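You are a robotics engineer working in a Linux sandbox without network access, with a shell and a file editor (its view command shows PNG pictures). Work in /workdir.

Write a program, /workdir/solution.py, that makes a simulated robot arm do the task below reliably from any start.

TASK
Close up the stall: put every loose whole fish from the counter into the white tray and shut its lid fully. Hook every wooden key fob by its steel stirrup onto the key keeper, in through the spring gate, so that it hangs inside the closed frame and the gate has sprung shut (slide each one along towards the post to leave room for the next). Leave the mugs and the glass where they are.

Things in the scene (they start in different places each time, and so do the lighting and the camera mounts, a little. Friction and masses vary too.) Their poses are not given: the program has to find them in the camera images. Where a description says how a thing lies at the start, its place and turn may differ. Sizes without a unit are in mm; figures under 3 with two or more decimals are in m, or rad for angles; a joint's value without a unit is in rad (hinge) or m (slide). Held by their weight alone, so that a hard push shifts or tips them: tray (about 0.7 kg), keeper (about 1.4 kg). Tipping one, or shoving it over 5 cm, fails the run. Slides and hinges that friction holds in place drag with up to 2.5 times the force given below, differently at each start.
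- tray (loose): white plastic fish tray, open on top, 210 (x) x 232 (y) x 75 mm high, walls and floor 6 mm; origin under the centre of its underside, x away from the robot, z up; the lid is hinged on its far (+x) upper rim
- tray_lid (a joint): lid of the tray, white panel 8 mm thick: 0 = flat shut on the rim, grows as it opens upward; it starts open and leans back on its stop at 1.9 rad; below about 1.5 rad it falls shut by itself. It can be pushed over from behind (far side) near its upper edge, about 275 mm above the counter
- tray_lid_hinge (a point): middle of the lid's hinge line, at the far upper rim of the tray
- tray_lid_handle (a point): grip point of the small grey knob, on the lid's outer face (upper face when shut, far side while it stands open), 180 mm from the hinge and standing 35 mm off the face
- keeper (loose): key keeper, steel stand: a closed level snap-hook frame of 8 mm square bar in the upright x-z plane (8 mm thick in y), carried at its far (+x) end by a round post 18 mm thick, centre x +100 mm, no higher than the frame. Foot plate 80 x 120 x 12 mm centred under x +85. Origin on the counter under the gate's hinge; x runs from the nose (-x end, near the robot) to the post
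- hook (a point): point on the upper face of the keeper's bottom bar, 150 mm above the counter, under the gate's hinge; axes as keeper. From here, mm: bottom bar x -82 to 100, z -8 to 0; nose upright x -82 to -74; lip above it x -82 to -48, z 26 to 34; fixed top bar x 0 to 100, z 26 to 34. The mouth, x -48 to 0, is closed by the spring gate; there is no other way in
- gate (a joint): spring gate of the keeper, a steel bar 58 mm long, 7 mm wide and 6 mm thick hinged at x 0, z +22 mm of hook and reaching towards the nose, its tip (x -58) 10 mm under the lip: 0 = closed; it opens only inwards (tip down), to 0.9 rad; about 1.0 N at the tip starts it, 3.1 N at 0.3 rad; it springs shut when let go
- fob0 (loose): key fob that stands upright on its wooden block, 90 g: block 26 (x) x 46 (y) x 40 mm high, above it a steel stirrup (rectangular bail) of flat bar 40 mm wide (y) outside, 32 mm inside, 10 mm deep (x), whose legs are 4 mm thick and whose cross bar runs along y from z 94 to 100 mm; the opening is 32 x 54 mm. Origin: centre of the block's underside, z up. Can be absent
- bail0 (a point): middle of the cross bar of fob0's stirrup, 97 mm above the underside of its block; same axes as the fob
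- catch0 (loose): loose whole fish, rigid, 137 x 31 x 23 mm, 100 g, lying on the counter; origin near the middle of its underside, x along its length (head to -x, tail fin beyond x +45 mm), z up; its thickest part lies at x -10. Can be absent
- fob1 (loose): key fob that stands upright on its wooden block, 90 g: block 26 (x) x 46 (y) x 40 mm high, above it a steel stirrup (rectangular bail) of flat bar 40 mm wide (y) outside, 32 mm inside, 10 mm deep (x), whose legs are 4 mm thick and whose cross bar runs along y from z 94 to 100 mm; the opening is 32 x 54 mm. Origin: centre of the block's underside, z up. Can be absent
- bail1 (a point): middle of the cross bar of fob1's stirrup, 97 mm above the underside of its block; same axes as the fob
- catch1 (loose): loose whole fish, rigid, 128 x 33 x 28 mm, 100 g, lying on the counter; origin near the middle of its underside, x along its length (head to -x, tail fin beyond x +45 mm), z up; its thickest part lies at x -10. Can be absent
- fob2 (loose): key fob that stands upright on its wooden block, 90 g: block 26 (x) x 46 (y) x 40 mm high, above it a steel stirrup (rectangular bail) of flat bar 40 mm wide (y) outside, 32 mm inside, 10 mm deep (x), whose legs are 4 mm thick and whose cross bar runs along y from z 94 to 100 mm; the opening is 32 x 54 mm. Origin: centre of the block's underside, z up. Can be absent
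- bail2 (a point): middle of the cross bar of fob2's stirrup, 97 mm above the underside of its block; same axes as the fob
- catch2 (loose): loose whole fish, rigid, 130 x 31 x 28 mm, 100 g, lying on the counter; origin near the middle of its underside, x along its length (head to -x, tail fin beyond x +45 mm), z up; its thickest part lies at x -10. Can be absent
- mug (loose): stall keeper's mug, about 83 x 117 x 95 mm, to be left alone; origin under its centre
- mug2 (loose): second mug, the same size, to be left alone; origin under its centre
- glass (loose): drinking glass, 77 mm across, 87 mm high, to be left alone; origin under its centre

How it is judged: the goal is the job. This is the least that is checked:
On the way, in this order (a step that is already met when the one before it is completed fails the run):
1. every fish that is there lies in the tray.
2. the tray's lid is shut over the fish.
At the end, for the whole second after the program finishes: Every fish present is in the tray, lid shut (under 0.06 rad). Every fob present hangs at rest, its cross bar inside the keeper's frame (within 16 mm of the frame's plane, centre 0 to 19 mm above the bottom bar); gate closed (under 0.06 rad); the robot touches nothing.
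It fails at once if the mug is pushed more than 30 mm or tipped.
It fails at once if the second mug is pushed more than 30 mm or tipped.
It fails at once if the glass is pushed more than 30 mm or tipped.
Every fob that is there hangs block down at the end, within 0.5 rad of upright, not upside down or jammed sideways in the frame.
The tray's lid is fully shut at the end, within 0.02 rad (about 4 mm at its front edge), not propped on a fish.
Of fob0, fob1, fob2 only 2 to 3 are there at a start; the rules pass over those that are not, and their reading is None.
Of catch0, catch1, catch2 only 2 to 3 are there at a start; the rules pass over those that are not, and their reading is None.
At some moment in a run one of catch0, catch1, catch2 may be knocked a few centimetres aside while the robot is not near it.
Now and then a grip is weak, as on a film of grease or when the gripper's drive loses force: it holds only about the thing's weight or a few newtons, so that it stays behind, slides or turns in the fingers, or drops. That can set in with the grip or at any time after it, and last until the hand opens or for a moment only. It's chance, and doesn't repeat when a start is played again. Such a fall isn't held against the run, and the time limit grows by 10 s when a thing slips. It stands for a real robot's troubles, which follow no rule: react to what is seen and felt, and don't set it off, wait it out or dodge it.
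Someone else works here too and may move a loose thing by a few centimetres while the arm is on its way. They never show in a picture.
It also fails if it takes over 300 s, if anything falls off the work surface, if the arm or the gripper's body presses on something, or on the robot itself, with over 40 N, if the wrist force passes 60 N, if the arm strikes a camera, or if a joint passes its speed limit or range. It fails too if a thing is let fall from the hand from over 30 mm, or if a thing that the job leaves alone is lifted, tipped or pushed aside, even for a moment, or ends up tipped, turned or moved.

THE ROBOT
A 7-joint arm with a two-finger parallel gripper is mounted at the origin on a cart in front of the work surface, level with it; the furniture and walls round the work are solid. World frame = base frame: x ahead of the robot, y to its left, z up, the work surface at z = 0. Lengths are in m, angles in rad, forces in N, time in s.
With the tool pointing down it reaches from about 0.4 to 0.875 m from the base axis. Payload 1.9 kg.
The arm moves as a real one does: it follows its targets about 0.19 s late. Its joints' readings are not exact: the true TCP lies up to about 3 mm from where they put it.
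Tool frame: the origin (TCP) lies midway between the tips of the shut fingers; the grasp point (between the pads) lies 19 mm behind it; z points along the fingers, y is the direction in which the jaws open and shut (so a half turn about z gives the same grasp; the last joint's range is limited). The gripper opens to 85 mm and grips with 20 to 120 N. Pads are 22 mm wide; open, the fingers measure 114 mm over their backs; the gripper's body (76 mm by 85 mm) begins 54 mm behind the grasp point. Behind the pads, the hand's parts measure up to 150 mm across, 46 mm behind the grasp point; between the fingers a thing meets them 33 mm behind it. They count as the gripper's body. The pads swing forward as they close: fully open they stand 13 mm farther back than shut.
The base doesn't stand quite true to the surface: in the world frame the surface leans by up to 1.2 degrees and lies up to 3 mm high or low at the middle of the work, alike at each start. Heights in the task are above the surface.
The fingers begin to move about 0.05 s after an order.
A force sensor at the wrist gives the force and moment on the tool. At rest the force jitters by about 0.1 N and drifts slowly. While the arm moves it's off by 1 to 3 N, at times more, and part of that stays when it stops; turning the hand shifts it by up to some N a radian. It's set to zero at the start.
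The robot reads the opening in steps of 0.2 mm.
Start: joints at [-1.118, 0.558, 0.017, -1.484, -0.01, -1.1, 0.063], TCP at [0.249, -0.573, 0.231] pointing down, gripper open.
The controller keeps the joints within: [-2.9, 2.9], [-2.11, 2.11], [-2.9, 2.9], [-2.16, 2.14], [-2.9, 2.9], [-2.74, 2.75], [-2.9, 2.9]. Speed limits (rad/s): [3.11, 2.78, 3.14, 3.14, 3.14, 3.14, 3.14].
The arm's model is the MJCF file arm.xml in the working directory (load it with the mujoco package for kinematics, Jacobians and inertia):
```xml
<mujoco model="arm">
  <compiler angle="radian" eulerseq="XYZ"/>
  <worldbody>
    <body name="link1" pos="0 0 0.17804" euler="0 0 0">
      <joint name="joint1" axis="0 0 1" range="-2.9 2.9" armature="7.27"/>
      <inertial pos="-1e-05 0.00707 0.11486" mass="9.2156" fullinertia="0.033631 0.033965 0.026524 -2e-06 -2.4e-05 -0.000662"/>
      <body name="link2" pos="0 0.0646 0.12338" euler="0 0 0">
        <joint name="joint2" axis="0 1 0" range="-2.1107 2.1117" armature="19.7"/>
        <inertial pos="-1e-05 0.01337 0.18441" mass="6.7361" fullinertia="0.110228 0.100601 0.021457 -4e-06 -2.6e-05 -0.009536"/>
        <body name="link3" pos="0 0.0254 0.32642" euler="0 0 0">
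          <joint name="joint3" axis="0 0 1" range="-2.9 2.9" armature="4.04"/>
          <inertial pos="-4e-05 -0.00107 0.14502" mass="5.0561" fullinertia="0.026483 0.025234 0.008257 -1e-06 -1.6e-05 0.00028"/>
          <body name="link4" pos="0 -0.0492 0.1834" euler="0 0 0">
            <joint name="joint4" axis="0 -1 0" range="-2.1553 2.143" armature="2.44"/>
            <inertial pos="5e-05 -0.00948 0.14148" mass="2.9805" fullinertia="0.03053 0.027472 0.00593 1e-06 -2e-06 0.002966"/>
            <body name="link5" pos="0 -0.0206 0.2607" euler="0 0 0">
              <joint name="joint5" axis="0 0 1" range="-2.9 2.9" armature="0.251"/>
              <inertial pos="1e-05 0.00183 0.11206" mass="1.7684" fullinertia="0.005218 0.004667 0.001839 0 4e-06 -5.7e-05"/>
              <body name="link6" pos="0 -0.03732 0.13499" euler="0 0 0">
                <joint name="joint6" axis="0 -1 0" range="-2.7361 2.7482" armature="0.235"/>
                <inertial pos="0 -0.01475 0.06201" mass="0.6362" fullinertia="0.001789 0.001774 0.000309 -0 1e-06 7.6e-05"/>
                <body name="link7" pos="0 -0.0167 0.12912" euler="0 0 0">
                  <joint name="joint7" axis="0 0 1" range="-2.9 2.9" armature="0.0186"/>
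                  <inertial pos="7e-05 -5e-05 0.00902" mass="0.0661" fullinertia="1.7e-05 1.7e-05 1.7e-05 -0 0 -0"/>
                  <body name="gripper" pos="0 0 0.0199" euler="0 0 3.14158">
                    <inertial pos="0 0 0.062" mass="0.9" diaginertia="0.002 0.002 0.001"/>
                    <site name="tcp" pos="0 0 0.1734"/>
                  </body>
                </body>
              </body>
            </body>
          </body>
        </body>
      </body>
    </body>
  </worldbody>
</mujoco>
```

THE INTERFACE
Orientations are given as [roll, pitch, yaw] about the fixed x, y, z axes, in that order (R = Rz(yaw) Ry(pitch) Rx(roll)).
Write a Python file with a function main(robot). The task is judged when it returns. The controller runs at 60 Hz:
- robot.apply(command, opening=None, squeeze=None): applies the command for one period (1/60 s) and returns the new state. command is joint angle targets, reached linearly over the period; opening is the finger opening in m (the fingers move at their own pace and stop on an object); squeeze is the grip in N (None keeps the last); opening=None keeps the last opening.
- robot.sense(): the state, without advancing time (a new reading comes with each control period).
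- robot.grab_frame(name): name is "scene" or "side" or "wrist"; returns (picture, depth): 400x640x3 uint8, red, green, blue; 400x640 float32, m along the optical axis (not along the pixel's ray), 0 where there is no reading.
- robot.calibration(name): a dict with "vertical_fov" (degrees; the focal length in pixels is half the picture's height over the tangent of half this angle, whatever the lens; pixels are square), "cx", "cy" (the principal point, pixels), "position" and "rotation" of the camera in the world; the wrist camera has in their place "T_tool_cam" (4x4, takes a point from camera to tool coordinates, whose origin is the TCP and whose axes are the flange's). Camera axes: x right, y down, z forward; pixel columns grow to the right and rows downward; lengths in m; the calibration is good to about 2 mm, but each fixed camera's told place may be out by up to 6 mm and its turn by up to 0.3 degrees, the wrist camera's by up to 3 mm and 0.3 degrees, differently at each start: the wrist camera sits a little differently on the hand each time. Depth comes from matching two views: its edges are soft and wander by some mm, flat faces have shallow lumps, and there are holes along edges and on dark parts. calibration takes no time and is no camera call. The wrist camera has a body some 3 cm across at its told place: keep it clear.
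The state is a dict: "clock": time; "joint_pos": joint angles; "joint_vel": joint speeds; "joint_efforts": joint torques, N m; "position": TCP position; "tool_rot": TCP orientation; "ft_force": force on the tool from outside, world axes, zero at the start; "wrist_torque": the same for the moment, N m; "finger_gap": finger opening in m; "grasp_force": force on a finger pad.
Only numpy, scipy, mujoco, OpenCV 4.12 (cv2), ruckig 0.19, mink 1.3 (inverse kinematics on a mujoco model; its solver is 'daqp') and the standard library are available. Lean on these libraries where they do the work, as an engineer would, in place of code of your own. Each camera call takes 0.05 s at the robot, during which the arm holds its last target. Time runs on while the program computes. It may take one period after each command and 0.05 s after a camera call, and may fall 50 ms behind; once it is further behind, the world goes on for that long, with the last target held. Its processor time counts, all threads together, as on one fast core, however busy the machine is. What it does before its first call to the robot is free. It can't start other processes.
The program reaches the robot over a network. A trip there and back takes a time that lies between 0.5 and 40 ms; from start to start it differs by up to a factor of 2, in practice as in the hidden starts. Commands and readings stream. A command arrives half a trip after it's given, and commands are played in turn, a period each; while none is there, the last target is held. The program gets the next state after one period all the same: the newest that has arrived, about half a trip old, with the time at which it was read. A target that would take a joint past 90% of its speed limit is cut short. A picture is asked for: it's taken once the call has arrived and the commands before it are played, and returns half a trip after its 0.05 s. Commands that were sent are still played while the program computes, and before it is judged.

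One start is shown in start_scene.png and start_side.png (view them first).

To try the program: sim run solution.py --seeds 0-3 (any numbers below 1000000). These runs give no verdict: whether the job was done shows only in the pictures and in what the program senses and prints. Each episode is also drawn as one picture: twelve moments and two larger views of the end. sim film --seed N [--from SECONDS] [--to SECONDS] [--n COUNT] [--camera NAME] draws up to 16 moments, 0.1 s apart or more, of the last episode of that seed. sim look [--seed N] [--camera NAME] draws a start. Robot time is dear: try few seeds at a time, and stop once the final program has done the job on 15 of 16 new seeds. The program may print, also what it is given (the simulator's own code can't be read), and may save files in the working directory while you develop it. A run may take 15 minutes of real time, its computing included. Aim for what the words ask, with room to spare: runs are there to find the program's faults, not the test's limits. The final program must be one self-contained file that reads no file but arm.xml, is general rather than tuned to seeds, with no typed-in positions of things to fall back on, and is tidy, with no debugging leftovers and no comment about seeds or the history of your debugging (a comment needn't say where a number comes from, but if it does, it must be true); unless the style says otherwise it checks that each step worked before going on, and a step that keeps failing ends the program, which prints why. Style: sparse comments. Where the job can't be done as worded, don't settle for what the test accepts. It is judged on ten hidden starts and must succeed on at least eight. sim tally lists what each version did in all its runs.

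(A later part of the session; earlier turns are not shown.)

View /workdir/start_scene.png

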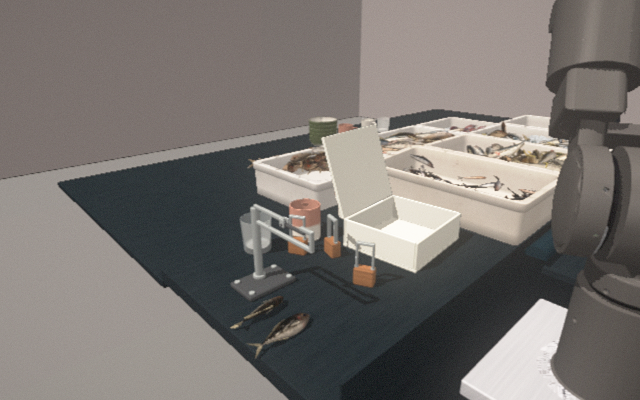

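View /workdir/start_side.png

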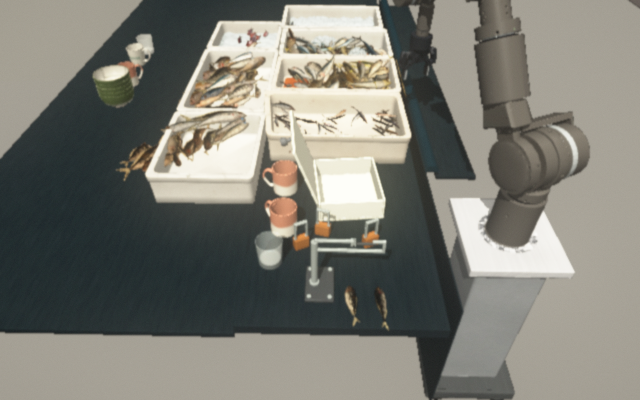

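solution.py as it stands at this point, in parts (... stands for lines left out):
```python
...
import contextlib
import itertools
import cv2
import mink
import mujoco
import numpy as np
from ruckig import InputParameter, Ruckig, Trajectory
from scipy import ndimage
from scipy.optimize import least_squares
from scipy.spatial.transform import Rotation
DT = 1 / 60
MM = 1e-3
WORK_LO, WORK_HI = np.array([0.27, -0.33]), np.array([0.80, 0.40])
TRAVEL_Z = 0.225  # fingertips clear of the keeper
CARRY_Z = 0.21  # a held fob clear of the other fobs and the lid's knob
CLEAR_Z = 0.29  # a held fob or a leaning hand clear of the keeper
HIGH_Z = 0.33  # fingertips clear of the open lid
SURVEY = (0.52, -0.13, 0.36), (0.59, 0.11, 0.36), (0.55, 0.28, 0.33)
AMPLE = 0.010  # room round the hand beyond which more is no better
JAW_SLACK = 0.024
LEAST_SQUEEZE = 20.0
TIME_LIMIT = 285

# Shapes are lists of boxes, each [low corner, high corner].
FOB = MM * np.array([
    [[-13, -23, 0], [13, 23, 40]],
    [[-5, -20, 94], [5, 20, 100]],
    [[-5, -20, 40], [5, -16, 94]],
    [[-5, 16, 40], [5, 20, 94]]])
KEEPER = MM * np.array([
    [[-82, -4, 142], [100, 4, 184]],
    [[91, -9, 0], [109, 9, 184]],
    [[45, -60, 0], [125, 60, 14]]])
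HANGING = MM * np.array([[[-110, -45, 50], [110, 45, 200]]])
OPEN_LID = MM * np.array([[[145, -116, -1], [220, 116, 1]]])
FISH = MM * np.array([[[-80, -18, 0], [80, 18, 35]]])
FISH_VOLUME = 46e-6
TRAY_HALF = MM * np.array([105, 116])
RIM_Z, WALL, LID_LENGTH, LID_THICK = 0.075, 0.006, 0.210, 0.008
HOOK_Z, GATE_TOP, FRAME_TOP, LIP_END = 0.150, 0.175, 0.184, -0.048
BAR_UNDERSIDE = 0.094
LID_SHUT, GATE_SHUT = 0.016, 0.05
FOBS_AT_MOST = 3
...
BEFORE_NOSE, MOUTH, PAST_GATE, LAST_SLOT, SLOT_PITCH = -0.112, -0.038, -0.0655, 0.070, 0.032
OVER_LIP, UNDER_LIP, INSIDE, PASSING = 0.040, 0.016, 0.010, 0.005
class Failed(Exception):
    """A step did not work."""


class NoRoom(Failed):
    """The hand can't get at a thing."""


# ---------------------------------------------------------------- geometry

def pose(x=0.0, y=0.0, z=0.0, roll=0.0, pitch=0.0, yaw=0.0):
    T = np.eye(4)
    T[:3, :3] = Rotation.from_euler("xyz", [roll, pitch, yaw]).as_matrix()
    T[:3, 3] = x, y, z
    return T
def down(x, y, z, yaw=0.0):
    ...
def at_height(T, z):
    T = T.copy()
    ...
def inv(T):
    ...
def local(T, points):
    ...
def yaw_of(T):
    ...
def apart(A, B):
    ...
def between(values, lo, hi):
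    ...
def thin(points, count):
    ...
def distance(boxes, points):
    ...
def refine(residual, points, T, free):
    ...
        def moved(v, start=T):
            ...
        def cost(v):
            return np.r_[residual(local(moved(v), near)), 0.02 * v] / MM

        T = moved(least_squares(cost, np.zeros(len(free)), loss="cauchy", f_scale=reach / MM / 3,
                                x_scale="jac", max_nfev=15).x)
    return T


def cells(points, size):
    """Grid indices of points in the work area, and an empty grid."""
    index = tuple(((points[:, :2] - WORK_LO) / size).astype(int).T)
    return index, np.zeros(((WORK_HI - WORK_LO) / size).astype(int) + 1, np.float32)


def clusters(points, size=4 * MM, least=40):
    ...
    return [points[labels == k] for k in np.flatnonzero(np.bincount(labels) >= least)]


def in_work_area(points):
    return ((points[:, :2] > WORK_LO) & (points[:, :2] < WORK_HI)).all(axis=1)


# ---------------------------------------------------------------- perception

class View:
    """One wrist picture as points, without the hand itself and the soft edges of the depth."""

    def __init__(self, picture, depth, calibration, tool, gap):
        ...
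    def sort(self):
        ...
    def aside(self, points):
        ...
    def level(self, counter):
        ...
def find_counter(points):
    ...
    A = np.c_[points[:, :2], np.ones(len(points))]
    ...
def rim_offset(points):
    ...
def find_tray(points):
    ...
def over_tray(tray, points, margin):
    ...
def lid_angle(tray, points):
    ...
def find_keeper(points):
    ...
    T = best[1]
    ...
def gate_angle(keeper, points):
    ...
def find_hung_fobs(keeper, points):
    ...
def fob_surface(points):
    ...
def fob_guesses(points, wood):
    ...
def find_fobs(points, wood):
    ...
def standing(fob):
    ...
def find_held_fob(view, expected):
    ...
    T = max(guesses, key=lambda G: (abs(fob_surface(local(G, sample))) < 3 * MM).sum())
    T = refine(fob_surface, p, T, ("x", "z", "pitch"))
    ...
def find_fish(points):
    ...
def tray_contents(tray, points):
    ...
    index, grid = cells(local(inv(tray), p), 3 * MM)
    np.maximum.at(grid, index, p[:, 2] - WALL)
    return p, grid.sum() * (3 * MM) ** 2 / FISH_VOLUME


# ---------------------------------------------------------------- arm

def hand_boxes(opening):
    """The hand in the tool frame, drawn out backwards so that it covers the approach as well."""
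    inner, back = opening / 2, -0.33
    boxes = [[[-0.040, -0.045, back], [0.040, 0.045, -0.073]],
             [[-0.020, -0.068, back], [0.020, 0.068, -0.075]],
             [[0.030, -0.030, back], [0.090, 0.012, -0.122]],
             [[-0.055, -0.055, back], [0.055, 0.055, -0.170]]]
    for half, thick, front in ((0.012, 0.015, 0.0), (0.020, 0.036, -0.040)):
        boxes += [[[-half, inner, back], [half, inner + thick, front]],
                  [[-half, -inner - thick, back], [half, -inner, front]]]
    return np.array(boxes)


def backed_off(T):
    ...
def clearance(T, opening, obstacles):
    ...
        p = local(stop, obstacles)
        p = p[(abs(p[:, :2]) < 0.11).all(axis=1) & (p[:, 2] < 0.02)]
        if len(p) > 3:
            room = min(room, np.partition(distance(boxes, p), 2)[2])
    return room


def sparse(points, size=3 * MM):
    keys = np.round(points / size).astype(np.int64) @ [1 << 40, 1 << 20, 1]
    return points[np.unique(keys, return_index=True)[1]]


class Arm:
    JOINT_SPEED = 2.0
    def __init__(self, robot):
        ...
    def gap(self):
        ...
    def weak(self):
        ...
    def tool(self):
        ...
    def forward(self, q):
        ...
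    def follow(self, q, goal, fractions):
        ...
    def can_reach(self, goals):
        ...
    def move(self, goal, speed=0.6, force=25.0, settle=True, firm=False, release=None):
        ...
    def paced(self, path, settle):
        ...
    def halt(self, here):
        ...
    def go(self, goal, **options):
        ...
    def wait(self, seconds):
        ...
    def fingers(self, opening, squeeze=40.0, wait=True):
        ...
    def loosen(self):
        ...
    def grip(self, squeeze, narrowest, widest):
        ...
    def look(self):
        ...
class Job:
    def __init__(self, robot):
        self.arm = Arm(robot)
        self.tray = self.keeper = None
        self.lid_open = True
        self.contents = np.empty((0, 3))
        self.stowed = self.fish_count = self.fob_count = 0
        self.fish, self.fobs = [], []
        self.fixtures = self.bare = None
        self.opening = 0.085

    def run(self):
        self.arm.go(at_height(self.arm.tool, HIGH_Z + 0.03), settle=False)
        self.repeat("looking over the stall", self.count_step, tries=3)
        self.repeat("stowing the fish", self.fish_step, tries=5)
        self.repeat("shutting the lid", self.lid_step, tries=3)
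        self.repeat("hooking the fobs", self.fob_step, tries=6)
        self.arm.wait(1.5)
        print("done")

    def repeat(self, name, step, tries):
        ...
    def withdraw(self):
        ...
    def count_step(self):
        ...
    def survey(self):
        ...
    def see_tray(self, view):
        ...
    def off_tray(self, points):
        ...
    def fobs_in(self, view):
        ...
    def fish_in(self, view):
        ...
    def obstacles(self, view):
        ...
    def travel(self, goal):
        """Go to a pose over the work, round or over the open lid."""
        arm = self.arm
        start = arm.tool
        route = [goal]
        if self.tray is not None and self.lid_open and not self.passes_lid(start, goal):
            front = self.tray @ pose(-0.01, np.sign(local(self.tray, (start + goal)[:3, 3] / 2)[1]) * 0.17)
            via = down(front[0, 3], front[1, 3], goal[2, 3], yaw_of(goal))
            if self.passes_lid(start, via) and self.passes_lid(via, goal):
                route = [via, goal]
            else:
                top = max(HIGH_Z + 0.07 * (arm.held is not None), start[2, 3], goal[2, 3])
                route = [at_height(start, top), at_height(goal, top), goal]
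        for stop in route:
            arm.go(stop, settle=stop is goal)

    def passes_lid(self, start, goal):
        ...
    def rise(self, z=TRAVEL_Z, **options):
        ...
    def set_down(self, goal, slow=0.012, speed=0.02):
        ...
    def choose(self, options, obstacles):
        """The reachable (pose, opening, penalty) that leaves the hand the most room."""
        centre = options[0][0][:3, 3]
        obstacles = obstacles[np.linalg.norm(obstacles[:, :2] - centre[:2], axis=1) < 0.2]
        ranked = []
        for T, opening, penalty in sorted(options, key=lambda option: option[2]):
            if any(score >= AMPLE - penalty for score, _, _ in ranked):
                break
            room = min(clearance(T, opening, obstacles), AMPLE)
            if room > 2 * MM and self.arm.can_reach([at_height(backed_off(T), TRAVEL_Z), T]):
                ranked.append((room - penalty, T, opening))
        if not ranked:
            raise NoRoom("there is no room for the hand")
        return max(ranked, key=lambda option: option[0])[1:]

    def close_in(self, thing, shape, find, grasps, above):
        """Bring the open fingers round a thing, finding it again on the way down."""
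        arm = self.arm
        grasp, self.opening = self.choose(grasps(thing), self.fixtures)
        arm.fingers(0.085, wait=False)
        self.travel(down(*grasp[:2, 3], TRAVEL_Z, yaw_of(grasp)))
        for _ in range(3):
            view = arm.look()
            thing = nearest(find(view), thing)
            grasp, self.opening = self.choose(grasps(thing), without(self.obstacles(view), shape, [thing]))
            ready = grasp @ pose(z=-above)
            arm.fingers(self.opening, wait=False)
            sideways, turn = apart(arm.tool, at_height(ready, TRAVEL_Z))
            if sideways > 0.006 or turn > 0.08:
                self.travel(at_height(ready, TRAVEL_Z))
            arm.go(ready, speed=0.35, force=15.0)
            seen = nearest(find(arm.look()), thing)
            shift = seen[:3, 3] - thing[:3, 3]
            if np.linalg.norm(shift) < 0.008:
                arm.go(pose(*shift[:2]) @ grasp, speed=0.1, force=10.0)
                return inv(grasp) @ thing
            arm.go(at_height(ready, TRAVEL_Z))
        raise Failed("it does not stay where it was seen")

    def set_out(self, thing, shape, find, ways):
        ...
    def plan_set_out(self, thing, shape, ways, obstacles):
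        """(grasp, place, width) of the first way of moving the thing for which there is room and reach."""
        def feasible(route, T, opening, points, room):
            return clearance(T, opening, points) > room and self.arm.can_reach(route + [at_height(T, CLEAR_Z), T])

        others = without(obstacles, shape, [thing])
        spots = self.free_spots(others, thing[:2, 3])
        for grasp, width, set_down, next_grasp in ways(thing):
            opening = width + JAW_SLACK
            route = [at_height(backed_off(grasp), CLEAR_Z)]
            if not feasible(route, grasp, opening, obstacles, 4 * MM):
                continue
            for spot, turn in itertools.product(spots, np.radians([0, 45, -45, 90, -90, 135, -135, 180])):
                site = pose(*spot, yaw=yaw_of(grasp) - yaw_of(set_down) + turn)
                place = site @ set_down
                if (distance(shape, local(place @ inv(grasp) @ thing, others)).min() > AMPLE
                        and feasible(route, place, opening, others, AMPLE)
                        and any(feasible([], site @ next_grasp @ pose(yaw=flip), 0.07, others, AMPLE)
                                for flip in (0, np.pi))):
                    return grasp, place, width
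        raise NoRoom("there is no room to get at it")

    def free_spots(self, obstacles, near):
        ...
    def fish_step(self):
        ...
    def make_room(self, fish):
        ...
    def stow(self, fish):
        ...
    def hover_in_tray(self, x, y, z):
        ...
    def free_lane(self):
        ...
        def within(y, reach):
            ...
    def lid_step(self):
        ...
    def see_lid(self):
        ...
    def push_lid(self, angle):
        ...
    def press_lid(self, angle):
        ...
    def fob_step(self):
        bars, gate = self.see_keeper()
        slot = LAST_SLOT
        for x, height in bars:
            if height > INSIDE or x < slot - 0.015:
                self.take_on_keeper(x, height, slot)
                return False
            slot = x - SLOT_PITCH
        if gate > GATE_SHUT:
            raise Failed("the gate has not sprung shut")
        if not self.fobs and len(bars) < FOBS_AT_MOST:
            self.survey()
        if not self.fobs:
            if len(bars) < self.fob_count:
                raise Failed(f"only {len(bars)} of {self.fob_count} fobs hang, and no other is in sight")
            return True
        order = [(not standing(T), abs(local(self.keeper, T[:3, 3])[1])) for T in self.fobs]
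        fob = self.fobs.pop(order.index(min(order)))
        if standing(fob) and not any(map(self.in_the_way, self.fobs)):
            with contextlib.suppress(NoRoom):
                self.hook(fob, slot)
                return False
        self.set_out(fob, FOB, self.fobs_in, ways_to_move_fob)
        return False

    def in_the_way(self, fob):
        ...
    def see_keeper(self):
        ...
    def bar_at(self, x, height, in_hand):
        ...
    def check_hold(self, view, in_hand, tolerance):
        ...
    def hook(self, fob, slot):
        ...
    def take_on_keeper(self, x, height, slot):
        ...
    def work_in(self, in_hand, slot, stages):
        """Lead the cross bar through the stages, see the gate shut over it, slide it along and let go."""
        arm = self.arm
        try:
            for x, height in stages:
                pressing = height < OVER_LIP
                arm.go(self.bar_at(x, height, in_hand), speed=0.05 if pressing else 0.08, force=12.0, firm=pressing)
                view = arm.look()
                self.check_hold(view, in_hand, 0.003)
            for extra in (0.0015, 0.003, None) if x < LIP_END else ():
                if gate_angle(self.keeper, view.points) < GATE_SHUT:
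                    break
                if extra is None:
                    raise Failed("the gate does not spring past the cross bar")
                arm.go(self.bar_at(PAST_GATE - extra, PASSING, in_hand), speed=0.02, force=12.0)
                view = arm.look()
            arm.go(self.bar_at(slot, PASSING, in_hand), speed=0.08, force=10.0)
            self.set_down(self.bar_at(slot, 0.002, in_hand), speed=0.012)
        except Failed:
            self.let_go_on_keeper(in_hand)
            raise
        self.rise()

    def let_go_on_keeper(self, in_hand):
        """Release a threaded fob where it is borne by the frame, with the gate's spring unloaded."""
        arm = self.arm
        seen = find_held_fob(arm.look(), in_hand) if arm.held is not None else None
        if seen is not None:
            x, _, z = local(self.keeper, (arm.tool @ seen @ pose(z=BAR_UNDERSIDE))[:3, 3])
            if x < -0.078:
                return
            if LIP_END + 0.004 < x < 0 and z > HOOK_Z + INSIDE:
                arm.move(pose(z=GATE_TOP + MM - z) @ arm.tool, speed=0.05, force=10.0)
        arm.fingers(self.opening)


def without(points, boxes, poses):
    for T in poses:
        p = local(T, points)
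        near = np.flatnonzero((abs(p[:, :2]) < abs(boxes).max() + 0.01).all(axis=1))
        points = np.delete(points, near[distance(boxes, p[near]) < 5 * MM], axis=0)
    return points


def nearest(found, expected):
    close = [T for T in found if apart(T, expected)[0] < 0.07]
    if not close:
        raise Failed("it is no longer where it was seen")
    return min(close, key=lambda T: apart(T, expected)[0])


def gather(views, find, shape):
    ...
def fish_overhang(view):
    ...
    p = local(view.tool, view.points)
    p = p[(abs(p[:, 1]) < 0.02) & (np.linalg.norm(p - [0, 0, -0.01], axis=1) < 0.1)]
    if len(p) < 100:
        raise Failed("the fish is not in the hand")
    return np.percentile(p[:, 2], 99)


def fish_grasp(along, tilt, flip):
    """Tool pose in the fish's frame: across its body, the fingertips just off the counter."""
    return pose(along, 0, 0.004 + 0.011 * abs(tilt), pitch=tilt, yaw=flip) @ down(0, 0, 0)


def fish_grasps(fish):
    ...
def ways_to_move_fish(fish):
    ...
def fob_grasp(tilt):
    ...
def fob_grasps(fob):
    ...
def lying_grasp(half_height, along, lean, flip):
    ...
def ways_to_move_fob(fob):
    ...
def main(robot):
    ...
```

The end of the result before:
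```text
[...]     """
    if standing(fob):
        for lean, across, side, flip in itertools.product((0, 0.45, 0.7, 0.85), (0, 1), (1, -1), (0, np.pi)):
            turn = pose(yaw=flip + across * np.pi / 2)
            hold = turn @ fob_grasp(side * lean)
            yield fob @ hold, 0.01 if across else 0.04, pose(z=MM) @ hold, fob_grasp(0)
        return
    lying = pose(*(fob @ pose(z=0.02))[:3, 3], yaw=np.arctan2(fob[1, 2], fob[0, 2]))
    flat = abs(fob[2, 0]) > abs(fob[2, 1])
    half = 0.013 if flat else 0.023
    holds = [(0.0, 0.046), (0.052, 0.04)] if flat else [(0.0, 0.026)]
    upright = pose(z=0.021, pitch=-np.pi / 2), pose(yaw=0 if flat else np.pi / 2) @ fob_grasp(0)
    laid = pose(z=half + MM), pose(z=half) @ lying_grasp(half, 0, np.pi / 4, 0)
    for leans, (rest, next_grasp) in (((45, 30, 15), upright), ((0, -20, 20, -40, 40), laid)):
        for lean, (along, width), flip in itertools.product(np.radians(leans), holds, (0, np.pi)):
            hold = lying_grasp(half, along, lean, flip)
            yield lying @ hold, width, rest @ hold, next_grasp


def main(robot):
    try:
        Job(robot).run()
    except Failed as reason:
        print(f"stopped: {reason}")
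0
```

```bash
cd /workdir; python - <<'E'
s=open('solution.py').read()
def rep(a,b):
    global s
    assert s.count(a)==1,(s.count(a),a);s=s.replace(a,b)
def cut(a,b):
    global s
    i=s.index(a);j=s.index(b,i);t=s[i:j];s=s[:i]+s[j:];return t
rep("            if np.linalg.norm(shift) < 0.008:","            if np.linalg.norm(shift) < 0.008 and abs(np.sin(yaw_of(seen) - yaw_of(thing))) < 0.2:")
cut("            for extra in (0.0015","            arm.go(self.bar_at(slot, PASSING")
rep("            arm.go(self.bar_at(slot, PASSING","            if x < LIP_END:\n                self.let_gate_pass(view, in_hand)\n            arm.go(self.bar_at(slot, PASSING")
rep("    def let_go_on_keeper(",'''    def let_gate_pass(self, view, in_hand):
        """Edge towards the nose until the gate has sprung past the cross bar."""
        x = PAST_GATE
        while gate_angle(self.keeper, view.points) > GATE_SHUT:
            x -= 1.5 * MM
            if x < PAST_GATE - 4 * MM:
                raise Failed("the gate does not spring past the cross bar")
            self.arm.go(self.bar_at(x, PASSING, in_hand), speed=0.02, force=12.0)
            view = self.arm.look()

    def let_go_on_keeper(''')
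wo=cut("def without(","def nearest(");sp=cut("def sparse(","class Arm");per=cut("def nearest(","def fish_grasp(");gr=cut("def fish_grasp(","def main(")
room=cut("def hand_boxes","class Arm")
H="# ---------------------------------------------------------------- "
rep("def cells(",sp+wo+"def cells(")
rep(H+"arm\n",per+H+"grasps\n\n"+room+gr+H+"arm\n")
s=s.replace("for grasp, width, set_down, next_grasp in","for grasp, width, landing, next_grasp in").replace("yaw_of(set_down)","yaw_of(landing)").replace("site @ set_down","site @ landing")
s=s.replace("passes_lid","clears_lid")
rep('''        print("done")''','''        print(f"done: {self.stowed} fish in the tray, lid shut, {self.hung} fobs on the keeper")''')
rep("self.stowed = self.fish_count","self.stowed = self.hung = self.fish_count")
rep('''        if gate > GATE_SHUT:
            raise Failed("the gate has not sprung shut")
''','''        if gate > GATE_SHUT:
            raise Failed("the gate has not sprung shut")
        self.hung = len(bars)
''')
rep("not self.fobs and len(bars) < FOBS","not self.fobs and self.hung < FOBS");rep("if len(bars) < self.fob_count","if self.hung < self.fob_count");rep("only {len(bars)} of","only {self.hung} of")
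rep("SURVEY = (0.52, -0.13, 0.36), (0.59, 0.11, 0.36), (0.55, 0.28, 0.33)","SURVEY = (0.52, -0.13, 0.36), (0.59, 0.11, 0.36), (0.55, 0.28, 0.33)  # viewpoints that cover the work area")
rep("        self.fixtures = self.bare = None\n","        self.fixtures = self.bare = None  # points of all but the fish and loose fobs; points of bare counter\n")
rep('''"""The reachable (pose, opening, penalty) that leaves the hand the most room."""''','''"""Of (pose, opening, penalty) options, the reachable pose and opening with the most room."""''')
open('solution.py','w').write(s)
E
python -c "import solution"; awk 'length>120' solution.py; rm -rf data/run_* __pycache__; sim run solution.py --seeds 100-107
```

```text
seed 100: ran (118.44 s, 2.19 s of it while the program computed)
  peaks (forces smoothed over 0.04 s; joint_speed as a share of its limit): {'wrist_N': 24.66, 'joint_speed': 0.6}; upsets: ['catch2 knocked at 19.8 s']
  printed:
    found 2 fish and 2 fobs
    60 s, hooking the fobs: the grip went weak
    done: 2 fish in the tray, lid shut, 2 fobs on the keeper
seed 101: ran (111.67 s, 2.06 s of it while the program computed)
  peaks (forces smoothed over 0.04 s; joint_speed as a share of its limit): {'wrist_N': 14.97, 'joint_speed': 0.53}; upsets: ['catch0 knocked at 33.1 s']
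  printed:
    found 2 fish and 2 fobs
    58 s, hooking the fobs: the grip went weak
    done: 2 fish in the tray, lid shut, 2 fobs on the keeper
seed 102: ran (100.04 s, 2.01 s of it while the program computed)
  peaks (forces smoothed over 0.04 s; joint_speed as a share of its limit): {'wrist_N': 13.23, 'joint_speed': 0.53}; upsets: ['catch0 was moved 26 mm at 8.1 s', 'catch2 knocked at 19.1 s']
  printed:
    found 2 fish and 2 fobs
    done: 2 fish in the tray, lid shut, 2 fobs on the keeper
seed 103: ran (130.6 s, 2.79 s of it while the program computed)
  peaks (forces smoothed over 0.04 s; joint_speed as a share of its limit): {'wrist_N': 17.52, 'joint_speed': 0.6}; upsets: ['catch0 was moved 18 mm at 8.1 s', 'catch1 knocked at 27.0 s']
  printed:
    found 3 fish and 2 fobs
    75 s, hooking the fobs: the grip went weak
    done: 3 fish in the tray, lid shut, 2 fobs on the keeper
seed 104: ran (128.27 s, 2.79 s of it while the program computed)
  peaks (forces smoothed over 0.04 s; joint_speed as a share of its limit): {'wrist_N': 16.63, 'joint_speed': 0.49}; upsets: ['catch0 knocked at 33.6 s']
  printed:
    found 3 fish and 3 fobs
    done: 3 fish in the tray, lid shut, 3 fobs on the keeper
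seed 105: ran (105.29 s, 2.18 s of it while the program computed)
  peaks (forces smoothed over 0.04 s; joint_speed as a share of its limit): {'wrist_N': 21.37, 'joint_speed': 0.51}; upsets: ['catch0 was moved 29 mm at 8.0 s', 'catch0 knocked at 31.1 s']
  printed:
    found 2 fish and 2 fobs
    done: 2 fish in the tray, lid shut, 2 fobs on the keeper
seed 106: ran (114.3 s, 2.41 s of it while the program computed)
  peaks (forces smoothed over 0.04 s; joint_speed as a share of its limit): {'wrist_N': 14.91, 'joint_speed': 0.53}; upsets: ['catch0 knocked at 48.4 s']
  printed:
    found 3 fish and 2 fobs
    done: 3 fish in the tray, lid shut, 2 fobs on the keeper
seed 107: ran (127.37 s, 2.2 s of it while the program computed)
  peaks (forces smoothed over 0.04 s; joint_speed as a share of its limit): {'wrist_N': 15.13, 'joint_speed': 0.61}; upsets: ['catch1 knocked at 54.8 s']
  printed:
    found 3 fish and 2 fobs
    93 s, hooking the fobs: the grip went weak
    done: 3 fish in the tray, lid shut, 2 fobs on the keeper
seed 100 drawn, picture: /workdir/pics/film_42_100.png
seed 101 drawn, picture: /workdir/pics/film_42_101.png
seed 102 drawn, picture: /workdir/pics/film_42_102.png
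seed 103 drawn, picture: /workdir/pics/film_42_103.png
seed 104 drawn, picture: /workdir/pics/film_42_104.png
seed 105 drawn, picture: /workdir/pics/film_42_105.png
seed 106 drawn, picture: /workdir/pics/film_42_106.png
seed 107 drawn, picture: /workdir/pics/film_42_107.png
8 run
```

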